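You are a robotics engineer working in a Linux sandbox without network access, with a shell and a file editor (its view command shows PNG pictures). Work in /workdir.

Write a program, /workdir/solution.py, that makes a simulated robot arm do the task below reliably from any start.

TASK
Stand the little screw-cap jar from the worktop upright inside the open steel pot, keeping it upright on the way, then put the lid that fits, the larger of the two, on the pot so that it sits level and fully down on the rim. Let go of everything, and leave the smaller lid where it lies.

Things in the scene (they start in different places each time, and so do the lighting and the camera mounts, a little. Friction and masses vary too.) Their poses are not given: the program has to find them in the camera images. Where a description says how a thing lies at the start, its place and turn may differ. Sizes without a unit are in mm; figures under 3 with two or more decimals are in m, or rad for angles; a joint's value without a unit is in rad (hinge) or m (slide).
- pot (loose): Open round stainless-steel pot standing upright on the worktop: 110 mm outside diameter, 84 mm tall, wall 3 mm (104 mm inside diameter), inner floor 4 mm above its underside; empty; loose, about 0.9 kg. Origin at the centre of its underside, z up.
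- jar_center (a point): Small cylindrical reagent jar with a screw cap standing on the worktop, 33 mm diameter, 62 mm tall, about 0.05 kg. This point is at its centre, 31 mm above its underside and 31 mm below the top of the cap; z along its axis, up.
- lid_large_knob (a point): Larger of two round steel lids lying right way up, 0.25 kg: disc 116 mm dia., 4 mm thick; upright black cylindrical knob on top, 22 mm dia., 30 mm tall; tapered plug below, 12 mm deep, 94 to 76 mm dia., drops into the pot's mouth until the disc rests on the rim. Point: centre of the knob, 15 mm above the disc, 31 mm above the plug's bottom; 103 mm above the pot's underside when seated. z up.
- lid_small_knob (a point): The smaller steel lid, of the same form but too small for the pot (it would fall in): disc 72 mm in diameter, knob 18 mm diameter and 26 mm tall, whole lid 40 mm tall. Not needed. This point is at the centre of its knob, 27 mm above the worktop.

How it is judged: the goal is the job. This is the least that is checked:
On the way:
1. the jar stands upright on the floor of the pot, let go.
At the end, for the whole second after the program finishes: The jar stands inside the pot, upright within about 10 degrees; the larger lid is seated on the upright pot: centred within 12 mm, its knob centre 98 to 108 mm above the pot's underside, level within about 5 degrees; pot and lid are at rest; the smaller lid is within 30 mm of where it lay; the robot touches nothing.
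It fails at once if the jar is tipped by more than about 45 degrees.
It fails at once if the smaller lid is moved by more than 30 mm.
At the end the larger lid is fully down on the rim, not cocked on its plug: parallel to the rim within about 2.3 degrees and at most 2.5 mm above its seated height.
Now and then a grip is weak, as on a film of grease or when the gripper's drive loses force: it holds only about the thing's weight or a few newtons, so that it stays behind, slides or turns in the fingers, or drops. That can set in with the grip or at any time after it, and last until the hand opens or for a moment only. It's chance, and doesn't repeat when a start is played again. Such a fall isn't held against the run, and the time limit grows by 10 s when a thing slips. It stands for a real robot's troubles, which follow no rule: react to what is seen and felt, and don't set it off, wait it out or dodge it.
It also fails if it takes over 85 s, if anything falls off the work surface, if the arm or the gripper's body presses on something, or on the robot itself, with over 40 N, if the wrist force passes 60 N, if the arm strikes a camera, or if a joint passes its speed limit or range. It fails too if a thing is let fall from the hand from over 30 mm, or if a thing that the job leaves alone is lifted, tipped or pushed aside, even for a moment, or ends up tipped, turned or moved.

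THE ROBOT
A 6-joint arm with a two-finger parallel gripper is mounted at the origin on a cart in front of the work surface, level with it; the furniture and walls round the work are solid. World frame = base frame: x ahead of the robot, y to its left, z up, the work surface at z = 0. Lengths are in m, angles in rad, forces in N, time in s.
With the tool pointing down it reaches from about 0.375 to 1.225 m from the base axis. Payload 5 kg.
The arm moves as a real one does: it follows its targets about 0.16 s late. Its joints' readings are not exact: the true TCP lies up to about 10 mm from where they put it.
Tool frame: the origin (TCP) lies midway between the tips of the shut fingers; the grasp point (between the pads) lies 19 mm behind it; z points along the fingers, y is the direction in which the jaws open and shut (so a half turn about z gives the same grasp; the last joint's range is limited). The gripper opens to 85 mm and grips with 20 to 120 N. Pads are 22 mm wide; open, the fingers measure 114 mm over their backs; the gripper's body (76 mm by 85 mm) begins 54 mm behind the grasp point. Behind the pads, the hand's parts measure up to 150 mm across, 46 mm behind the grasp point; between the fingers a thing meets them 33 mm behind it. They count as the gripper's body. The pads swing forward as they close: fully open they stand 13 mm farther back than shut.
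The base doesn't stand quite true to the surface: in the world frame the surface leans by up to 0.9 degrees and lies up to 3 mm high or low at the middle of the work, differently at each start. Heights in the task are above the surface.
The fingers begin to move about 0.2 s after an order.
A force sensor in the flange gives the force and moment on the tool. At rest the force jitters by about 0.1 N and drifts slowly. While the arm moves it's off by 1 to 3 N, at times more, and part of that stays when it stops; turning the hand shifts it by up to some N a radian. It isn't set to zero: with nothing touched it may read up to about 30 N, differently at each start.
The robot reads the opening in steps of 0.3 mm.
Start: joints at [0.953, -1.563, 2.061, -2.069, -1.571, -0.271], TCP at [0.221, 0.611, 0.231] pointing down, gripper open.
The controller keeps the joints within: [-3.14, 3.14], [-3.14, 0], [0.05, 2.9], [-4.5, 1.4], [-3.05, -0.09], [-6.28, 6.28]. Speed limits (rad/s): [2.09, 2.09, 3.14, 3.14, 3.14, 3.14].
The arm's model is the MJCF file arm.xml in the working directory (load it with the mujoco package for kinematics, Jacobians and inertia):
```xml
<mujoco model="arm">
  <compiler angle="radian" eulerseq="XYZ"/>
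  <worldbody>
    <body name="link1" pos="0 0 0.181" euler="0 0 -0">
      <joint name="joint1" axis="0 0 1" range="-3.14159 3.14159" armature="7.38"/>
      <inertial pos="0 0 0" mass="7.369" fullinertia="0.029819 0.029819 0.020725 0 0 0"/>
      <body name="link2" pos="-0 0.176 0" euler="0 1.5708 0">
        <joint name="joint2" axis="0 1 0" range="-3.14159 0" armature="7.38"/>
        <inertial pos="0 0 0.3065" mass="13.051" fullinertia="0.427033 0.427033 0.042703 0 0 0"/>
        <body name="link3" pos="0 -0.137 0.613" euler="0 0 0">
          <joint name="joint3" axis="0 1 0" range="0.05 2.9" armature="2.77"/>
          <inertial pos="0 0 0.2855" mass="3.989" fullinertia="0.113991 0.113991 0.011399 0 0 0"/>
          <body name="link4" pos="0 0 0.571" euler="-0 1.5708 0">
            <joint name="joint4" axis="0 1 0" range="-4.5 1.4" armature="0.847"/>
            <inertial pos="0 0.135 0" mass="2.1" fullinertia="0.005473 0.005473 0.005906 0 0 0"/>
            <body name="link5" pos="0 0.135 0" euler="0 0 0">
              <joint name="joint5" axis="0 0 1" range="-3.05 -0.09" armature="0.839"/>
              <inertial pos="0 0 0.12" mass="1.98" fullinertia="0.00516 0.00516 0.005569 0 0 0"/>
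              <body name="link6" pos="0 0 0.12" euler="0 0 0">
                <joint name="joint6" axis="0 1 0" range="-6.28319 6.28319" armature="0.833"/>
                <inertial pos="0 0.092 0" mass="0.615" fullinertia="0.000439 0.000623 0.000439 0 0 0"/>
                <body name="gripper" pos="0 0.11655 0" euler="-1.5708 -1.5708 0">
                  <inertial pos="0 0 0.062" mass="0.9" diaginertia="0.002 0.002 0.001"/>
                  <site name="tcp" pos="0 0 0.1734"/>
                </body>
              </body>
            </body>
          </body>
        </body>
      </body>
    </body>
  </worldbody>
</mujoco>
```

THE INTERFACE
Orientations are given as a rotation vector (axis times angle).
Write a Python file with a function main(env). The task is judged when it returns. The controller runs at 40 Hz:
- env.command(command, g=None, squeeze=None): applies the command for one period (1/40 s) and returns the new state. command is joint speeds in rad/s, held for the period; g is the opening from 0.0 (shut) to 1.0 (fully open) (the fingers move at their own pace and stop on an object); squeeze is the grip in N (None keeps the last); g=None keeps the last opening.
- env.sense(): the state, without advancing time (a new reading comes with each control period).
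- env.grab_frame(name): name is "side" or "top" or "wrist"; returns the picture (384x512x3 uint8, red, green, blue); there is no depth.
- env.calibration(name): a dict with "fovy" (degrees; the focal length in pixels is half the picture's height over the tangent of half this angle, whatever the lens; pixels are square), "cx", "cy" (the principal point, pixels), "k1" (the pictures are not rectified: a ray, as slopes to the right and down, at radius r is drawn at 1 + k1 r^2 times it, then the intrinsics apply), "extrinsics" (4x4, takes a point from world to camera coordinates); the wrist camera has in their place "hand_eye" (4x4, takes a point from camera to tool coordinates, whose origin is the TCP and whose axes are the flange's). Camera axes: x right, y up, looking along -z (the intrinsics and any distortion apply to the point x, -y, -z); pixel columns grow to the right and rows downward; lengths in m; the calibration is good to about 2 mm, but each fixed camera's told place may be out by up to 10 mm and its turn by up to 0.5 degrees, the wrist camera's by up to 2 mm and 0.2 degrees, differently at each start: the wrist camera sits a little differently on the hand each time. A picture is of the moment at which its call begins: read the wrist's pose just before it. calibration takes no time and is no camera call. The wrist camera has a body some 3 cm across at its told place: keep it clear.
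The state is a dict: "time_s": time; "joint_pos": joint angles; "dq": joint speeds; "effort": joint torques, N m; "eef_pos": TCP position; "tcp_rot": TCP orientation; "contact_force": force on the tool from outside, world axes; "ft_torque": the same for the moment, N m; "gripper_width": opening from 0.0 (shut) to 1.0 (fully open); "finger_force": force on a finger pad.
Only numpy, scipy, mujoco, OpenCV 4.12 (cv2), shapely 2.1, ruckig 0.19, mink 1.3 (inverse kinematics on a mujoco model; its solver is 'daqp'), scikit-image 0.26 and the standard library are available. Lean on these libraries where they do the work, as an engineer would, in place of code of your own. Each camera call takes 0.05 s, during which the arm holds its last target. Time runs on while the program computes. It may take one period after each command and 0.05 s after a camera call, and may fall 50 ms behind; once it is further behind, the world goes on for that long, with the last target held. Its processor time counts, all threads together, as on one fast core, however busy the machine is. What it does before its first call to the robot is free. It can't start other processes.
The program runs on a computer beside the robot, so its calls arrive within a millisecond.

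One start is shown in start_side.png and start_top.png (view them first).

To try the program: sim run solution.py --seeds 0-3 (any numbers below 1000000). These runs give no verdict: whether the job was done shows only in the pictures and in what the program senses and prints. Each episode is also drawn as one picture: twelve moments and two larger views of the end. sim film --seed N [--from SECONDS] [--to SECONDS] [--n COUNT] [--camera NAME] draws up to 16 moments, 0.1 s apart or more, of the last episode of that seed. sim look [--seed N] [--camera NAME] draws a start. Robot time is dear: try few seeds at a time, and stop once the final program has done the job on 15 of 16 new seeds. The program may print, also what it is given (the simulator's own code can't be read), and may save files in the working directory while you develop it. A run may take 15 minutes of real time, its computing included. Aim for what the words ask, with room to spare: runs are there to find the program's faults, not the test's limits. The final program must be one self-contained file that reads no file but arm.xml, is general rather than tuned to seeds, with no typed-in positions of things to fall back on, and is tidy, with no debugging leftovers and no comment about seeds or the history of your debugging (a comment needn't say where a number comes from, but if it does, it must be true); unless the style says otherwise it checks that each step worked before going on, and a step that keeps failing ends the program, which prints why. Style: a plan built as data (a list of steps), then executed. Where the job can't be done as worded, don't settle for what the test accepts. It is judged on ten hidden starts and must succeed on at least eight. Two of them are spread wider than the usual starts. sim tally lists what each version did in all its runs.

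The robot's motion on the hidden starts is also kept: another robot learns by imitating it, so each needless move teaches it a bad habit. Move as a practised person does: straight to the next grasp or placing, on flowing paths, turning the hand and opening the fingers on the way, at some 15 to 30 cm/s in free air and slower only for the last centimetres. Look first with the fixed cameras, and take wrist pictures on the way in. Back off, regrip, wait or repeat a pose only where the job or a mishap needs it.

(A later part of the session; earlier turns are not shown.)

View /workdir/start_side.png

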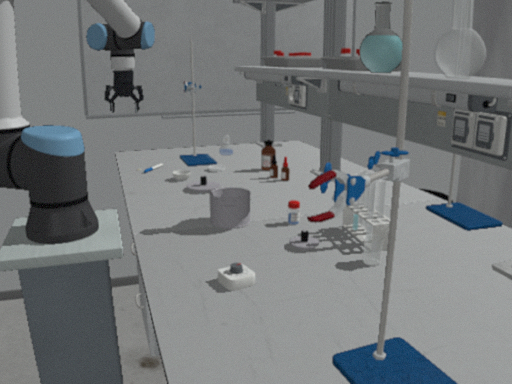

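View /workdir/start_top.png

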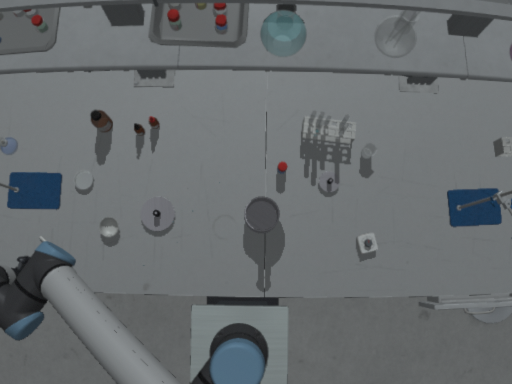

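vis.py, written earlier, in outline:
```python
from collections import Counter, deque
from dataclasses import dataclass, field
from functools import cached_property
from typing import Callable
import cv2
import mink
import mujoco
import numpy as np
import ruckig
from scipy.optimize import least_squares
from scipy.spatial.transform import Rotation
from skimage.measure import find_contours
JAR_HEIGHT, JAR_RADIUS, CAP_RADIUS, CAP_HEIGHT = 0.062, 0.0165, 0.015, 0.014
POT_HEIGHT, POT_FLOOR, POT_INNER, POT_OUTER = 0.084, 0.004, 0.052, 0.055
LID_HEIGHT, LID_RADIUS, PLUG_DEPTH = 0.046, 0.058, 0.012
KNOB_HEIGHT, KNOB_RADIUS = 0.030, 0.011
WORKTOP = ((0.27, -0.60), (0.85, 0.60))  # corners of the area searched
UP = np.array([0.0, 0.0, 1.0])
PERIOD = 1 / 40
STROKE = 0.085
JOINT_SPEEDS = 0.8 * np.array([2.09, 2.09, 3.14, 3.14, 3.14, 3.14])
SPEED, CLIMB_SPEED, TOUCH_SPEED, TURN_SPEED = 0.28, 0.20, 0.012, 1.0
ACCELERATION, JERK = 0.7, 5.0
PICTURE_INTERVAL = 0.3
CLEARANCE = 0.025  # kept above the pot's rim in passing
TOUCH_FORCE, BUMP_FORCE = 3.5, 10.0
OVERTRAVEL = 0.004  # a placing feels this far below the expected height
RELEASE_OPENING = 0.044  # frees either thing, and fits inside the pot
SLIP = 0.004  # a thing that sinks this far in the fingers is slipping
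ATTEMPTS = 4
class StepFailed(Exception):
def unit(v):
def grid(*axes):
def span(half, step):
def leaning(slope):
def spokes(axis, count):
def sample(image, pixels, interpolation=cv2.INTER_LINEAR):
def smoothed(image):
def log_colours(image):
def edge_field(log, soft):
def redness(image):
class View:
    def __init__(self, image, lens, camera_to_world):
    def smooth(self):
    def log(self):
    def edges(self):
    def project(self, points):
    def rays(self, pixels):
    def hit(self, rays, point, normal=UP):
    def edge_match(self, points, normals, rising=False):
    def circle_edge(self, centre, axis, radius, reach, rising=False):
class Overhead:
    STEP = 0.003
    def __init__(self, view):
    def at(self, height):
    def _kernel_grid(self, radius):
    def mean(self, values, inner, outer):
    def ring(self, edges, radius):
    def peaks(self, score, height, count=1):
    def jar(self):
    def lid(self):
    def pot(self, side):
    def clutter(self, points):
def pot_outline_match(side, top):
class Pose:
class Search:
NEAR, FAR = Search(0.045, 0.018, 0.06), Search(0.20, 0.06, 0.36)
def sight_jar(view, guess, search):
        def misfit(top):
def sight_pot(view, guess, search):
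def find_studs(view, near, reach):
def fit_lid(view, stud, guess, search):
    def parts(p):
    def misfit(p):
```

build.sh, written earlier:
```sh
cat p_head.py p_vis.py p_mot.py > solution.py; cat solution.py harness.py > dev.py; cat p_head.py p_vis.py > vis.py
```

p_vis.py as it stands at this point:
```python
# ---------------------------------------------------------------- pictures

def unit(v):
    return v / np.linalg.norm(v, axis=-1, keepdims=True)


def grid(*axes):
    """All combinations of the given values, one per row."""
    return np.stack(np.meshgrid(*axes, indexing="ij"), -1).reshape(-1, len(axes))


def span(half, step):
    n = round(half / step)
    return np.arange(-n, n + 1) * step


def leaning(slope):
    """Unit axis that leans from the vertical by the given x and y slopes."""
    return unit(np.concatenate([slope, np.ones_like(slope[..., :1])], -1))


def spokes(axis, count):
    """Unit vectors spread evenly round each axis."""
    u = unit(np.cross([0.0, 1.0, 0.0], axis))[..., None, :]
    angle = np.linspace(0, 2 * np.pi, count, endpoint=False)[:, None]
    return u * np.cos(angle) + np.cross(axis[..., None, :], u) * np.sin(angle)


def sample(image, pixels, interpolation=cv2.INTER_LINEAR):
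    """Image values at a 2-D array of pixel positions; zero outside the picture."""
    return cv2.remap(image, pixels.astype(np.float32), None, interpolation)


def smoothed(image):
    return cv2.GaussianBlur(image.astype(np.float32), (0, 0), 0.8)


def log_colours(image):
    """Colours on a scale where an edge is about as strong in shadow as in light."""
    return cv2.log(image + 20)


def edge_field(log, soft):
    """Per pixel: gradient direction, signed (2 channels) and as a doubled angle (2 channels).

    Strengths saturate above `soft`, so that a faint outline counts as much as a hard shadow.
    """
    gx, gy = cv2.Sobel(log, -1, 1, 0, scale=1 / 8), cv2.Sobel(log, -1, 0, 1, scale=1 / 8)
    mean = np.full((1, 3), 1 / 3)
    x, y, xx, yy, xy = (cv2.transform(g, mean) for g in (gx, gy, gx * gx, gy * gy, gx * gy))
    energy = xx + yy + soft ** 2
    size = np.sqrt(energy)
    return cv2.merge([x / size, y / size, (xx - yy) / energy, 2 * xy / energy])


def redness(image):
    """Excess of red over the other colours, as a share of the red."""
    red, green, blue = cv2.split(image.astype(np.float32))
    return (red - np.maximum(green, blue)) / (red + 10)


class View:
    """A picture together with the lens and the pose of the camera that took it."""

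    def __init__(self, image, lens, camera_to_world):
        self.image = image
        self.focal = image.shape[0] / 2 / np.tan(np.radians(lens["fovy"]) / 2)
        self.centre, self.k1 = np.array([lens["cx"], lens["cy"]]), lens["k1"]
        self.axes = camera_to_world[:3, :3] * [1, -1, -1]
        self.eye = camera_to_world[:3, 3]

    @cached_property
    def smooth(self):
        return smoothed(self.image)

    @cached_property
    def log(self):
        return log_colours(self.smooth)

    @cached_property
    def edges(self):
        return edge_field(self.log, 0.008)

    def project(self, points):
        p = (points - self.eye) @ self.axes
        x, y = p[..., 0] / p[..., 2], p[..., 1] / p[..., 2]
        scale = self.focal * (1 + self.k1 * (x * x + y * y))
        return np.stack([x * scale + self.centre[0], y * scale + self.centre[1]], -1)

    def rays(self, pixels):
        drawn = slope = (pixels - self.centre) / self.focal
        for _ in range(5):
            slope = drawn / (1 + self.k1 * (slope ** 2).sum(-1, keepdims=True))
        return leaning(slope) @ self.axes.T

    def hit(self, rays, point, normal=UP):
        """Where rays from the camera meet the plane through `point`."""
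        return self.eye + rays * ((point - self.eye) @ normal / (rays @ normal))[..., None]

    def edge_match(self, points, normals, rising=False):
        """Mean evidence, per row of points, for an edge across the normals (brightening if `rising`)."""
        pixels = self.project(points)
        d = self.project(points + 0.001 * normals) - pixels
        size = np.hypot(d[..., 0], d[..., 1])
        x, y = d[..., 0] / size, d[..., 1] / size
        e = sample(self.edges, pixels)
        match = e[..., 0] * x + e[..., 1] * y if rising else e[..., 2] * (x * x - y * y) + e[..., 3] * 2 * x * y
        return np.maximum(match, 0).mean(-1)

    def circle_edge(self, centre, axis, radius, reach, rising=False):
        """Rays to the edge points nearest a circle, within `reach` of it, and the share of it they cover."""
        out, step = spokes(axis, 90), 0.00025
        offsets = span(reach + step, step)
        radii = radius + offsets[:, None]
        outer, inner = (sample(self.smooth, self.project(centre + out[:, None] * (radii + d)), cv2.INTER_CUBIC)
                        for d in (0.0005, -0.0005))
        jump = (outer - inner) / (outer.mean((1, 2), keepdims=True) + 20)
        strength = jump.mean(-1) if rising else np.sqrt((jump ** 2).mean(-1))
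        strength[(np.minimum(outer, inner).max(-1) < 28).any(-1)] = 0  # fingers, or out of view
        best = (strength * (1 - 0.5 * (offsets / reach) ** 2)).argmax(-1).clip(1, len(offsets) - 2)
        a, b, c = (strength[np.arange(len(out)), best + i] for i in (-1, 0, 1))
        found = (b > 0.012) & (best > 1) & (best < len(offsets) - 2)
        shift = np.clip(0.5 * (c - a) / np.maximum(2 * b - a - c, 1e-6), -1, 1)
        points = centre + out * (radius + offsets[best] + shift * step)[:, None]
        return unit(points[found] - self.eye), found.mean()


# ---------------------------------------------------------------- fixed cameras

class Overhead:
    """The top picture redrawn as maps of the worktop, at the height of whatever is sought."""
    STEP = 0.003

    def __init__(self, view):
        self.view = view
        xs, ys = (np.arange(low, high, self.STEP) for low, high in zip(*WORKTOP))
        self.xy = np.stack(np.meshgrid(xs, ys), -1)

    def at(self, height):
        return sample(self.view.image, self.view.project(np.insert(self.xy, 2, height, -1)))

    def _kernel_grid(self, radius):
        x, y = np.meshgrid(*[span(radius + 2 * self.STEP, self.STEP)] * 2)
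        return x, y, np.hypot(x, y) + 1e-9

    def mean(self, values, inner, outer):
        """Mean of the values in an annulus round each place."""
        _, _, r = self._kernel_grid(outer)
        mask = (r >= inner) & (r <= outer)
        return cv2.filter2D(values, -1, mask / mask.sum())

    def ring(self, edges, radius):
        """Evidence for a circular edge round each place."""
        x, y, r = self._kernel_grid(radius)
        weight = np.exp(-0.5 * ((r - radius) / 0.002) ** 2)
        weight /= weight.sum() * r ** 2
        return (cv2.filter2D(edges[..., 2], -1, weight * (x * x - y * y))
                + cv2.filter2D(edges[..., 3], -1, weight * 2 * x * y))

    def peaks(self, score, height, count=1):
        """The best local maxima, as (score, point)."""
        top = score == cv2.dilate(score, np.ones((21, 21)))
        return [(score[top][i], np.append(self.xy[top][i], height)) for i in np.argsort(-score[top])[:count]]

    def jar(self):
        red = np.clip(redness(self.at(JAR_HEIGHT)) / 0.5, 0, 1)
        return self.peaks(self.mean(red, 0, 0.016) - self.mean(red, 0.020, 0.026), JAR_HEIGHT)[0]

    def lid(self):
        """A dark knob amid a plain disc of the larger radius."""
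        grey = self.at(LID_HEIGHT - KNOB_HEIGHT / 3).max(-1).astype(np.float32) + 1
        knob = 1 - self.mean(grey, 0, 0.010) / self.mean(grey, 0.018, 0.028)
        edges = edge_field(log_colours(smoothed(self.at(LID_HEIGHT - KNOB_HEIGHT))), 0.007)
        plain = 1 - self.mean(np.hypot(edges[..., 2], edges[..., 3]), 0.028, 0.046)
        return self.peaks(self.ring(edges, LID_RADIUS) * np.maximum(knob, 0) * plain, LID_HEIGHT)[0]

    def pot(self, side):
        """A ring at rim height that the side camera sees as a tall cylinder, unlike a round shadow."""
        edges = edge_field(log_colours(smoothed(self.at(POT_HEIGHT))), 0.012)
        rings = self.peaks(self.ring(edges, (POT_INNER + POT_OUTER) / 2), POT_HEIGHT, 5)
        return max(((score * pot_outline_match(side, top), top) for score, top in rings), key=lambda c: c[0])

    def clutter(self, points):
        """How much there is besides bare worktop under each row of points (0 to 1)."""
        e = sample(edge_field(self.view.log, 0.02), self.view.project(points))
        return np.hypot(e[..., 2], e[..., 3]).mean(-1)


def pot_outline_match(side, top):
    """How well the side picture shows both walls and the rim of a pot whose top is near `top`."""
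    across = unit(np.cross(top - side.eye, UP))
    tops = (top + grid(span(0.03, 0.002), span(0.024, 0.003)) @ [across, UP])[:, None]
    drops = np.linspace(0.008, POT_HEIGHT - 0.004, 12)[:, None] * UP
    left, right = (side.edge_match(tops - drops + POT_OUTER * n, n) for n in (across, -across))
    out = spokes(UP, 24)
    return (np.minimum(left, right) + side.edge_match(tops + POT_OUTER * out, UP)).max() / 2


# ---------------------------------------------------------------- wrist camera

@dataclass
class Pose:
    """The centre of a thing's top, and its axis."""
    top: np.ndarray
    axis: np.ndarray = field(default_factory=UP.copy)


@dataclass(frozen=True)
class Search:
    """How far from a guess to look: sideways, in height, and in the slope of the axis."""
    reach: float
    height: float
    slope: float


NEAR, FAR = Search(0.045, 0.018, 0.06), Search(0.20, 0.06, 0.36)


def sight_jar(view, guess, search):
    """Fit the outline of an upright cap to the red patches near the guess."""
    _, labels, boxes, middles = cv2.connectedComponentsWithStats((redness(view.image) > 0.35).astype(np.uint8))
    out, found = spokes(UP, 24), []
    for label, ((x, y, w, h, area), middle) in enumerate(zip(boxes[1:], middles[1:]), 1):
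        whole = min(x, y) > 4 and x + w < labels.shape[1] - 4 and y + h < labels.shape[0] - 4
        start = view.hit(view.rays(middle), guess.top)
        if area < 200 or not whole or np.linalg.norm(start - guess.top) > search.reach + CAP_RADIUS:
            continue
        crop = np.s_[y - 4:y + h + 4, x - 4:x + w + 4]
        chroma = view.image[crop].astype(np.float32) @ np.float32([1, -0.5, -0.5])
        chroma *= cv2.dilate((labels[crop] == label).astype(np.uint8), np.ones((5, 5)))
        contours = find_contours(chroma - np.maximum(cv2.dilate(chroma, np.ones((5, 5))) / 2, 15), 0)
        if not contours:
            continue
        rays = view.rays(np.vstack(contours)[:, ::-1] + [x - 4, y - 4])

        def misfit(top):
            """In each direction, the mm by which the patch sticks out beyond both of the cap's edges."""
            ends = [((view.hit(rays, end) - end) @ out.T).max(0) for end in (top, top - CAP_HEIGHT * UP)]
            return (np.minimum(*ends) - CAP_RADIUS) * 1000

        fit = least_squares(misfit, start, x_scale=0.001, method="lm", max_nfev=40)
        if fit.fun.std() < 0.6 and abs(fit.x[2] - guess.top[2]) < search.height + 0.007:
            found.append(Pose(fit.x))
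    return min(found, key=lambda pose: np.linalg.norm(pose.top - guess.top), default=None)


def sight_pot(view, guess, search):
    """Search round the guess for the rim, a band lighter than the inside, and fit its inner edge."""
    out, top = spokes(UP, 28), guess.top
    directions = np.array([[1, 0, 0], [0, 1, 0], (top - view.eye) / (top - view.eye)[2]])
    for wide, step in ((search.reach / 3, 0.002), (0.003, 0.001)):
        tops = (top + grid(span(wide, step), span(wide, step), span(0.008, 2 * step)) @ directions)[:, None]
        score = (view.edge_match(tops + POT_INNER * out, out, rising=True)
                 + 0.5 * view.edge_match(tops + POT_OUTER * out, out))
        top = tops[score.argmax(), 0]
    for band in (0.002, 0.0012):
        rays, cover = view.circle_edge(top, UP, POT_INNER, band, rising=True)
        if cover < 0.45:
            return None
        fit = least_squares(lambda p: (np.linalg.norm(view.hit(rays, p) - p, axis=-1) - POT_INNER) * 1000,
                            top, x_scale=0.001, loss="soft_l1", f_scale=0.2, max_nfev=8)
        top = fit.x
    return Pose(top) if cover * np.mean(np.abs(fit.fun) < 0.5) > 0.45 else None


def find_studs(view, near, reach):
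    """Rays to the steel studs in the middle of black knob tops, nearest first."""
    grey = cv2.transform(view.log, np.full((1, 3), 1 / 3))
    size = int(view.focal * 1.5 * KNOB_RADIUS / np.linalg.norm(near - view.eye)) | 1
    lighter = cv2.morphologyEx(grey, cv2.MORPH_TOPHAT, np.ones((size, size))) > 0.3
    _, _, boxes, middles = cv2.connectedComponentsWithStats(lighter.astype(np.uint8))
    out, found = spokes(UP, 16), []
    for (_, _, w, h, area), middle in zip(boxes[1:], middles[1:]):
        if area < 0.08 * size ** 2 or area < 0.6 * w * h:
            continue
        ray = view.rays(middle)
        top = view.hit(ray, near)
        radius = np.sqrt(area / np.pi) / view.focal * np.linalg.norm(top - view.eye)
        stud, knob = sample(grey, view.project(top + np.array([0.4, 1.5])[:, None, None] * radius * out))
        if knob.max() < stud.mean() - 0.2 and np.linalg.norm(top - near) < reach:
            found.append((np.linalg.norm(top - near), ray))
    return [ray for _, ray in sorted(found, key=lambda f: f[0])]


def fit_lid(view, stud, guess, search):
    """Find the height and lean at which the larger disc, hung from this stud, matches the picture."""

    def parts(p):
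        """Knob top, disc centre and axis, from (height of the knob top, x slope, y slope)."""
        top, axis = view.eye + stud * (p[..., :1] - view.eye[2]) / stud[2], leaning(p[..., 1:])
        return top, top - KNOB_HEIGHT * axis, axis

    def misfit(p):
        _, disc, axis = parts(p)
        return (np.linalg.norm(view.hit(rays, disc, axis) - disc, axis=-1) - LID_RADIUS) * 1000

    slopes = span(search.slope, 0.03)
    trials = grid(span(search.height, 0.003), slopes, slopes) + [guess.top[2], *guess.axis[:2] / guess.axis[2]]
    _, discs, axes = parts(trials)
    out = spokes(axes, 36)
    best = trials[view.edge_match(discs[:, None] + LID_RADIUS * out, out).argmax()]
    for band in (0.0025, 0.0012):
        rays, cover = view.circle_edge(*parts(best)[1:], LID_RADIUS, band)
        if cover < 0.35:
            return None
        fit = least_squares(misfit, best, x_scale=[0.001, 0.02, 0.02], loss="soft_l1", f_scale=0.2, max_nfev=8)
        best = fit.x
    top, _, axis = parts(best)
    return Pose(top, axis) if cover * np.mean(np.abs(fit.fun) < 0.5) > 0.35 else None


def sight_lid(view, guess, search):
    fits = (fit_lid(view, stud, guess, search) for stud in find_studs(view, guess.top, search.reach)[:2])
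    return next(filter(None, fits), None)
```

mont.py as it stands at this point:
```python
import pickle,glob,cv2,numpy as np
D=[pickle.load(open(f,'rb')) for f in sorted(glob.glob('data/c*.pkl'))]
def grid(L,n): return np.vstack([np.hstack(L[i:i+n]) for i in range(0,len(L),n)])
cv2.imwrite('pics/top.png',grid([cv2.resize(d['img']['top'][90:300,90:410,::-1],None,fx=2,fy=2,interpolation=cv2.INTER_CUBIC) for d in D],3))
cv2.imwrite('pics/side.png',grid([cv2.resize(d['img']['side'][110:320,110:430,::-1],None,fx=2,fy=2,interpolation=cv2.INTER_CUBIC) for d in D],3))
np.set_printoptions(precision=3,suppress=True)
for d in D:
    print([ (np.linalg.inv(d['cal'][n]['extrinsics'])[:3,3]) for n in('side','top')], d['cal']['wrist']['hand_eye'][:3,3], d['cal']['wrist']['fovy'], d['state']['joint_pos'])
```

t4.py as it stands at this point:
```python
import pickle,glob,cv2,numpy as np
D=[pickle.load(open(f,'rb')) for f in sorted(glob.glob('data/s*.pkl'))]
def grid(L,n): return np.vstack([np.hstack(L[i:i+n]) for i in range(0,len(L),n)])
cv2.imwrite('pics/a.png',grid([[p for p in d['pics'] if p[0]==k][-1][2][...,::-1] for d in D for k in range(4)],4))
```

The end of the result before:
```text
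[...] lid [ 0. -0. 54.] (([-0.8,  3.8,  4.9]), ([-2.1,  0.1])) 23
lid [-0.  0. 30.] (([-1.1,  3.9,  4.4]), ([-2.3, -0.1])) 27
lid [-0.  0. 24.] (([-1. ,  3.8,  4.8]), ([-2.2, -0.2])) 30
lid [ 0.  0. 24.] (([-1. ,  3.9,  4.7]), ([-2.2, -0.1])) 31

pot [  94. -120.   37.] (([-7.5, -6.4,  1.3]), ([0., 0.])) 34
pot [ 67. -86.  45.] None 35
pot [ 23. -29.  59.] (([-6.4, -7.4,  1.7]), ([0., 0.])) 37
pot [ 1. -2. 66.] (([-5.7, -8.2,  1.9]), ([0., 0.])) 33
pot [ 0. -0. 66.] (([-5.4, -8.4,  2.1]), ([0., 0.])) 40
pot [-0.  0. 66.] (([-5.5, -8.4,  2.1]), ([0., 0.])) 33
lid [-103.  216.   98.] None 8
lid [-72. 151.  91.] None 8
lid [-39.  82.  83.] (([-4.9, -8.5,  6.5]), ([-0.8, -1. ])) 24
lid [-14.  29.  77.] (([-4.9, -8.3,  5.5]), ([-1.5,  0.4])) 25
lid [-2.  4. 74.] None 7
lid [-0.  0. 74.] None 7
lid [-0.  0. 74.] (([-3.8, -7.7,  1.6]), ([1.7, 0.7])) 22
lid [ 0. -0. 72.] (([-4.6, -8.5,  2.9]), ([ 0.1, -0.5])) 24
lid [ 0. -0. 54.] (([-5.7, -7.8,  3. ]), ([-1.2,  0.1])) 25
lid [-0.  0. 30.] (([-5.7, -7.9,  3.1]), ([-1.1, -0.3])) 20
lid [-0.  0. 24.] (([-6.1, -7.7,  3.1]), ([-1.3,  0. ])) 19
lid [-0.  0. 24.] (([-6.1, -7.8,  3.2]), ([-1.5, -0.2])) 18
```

```bash
cd /workdir; python3 - <<'E'
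s=open('p_vis.py').read()
s=s.replace('''        radius = np.sqrt(area / np.pi) / view.focal * np.linalg.norm(top - view.eye)
        stud, knob = sample(grey, view.project(top + np.array([0.4, 1.5])[:, None, None] * radius * out))
''','''        stud, knob = sample(grey, view.project(top + np.array([0.2, 0.7])[:, None, None] * KNOB_RADIUS * out))
''').replace("area < 0.6 * w * h","area < 0.5 * w * h")
open('p_vis.py','w').write(s)
E
sh build.sh; cat > t8.py <<'E'
import pickle,glob,time
from vis import *
np.set_printoptions(precision=3,suppress=True,linewidth=200)
T=[]
for f in sorted(glob.glob('data/c*.pkl')):
    d=pickle.load(open(f,'rb'))
    t,s=(View(d['img'][n],d['cal'][n],np.linalg.inv(d['cal'][n]['extrinsics'])) for n in('top','side'))
    o=Overhead(t);r=o.pot(s)[1]
    e=edge_field(log_colours(smoothed(o.at(POT_HEIGHT))), 0.012);R=o.ring(e,.0535)
    g=np.log(t.image.astype(np.float32).mean(-1)+20)
    th=cv2.morphologyEx(g,cv2.MORPH_TOPHAT,np.ones((3,3)));th=np.clip((th-.02)/.08,0,1)
    th=sample(th,t.project(np.insert(o.xy,2,.084,-1)));M=o.mean(th,.0515,.0555)
    S=R*M;p=o.peaks(S,.084,3)
    print(r[:2],[(round(float(a),2),b[:2],round(float(pot_outline_match(s,b)),2)) for a,b in p])
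    j,i=np.unravel_index(np.linalg.norm(o.xy-r[:2],axis=-1).argmin(),R.shape);c=np.s_[j-30:j+30,i-30:i+30]
    T.append(cv2.resize(np.vstack([o.at(.084)[c].mean(-1)*1.6,R[c]*255,th[c]*255,S[c]*400]).clip(0,255).astype(np.uint8),None,fx=2.7,fy=2.7))
cv2.imwrite('pics/a.png',np.hstack(T))
E
python3 t8.py| sed 's/array//g'
```

View /workdir/pics/a.png

```text
[0.501 0.078] [(0.15, ([0.504, 0.078]), 0.74), (0.04, ([ 0.723, -0.267]), 0.38), (0.02, ([ 0.771, -0.018]), 0.33)]
[ 0.456 -0.045] [(0.14, ([ 0.453, -0.048]), 0.69), (0.07, ([ 0.744, -0.3  ]), 0.43), (0.01, ([ 0.663, -0.258]), 0.27)]
[0.474 0.063] [(0.23, ([0.474, 0.066]), 0.66), (0.06, ([ 0.756, -0.264]), 0.5), (0.05, ([0.462, 0.018]), 0.65)]
[0.561 0.075] [(0.2, ([0.561, 0.075]), 0.75), (0.05, ([ 0.744, -0.264]), 0.3), (0.02, ([ 0.732, -0.369]), 0.28)]
[ 0.552 -0.063] [(0.23, ([ 0.558, -0.081]), 0.77), (0.05, ([ 0.75, -0.3 ]), 0.49), (0.03, ([ 0.747, -0.237]), 0.51)]
[ 0.435 -0.063] [(0.23, ([ 0.435, -0.06 ]), 0.79), (0.07, ([ 0.732, -0.288]), 0.32), (0.03, ([ 0.732, -0.207]), 0.25)]
[ 0.447 -0.012] [(0.1, ([ 0.447, -0.012]), 0.76), (0.05, ([ 0.741, -0.291]), 0.42), (0.02, ([ 0.762, -0.099]), 0.27)]
[0.471 0.042] [(0.14, ([0.468, 0.039]), 0.77), (0.06, ([ 0.744, -0.312]), 0.44), (0.06, ([ 0.741, -0.258]), 0.48)]
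[0.474 0.042] [(0.29, ([0.474, 0.042]), 0.79), (0.06, ([ 0.738, -0.294]), 0.45), (0.02, ([ 0.726, -0.372]), 0.46)]
[ 0.51  -0.027] [(0.11, ([ 0.513, -0.027]), 0.69), (0.07, ([ 0.756, -0.288]), 0.29), (0.02, ([ 0.78 , -0.216]), 0.29)]
[0.429 0.009] [(0.31, ([0.438, 0.012]), 0.72), (0.04, ([ 0.738, -0.306]), 0.34), (0.03, ([ 0.747, -0.234]), 0.25)]
[0.414 0.045] [(0.28, ([0.414, 0.045]), 0.67), (0.03, ([ 0.636, -0.441]), 0.31), (0.03, ([ 0.726, -0.285]), 0.31)]
```

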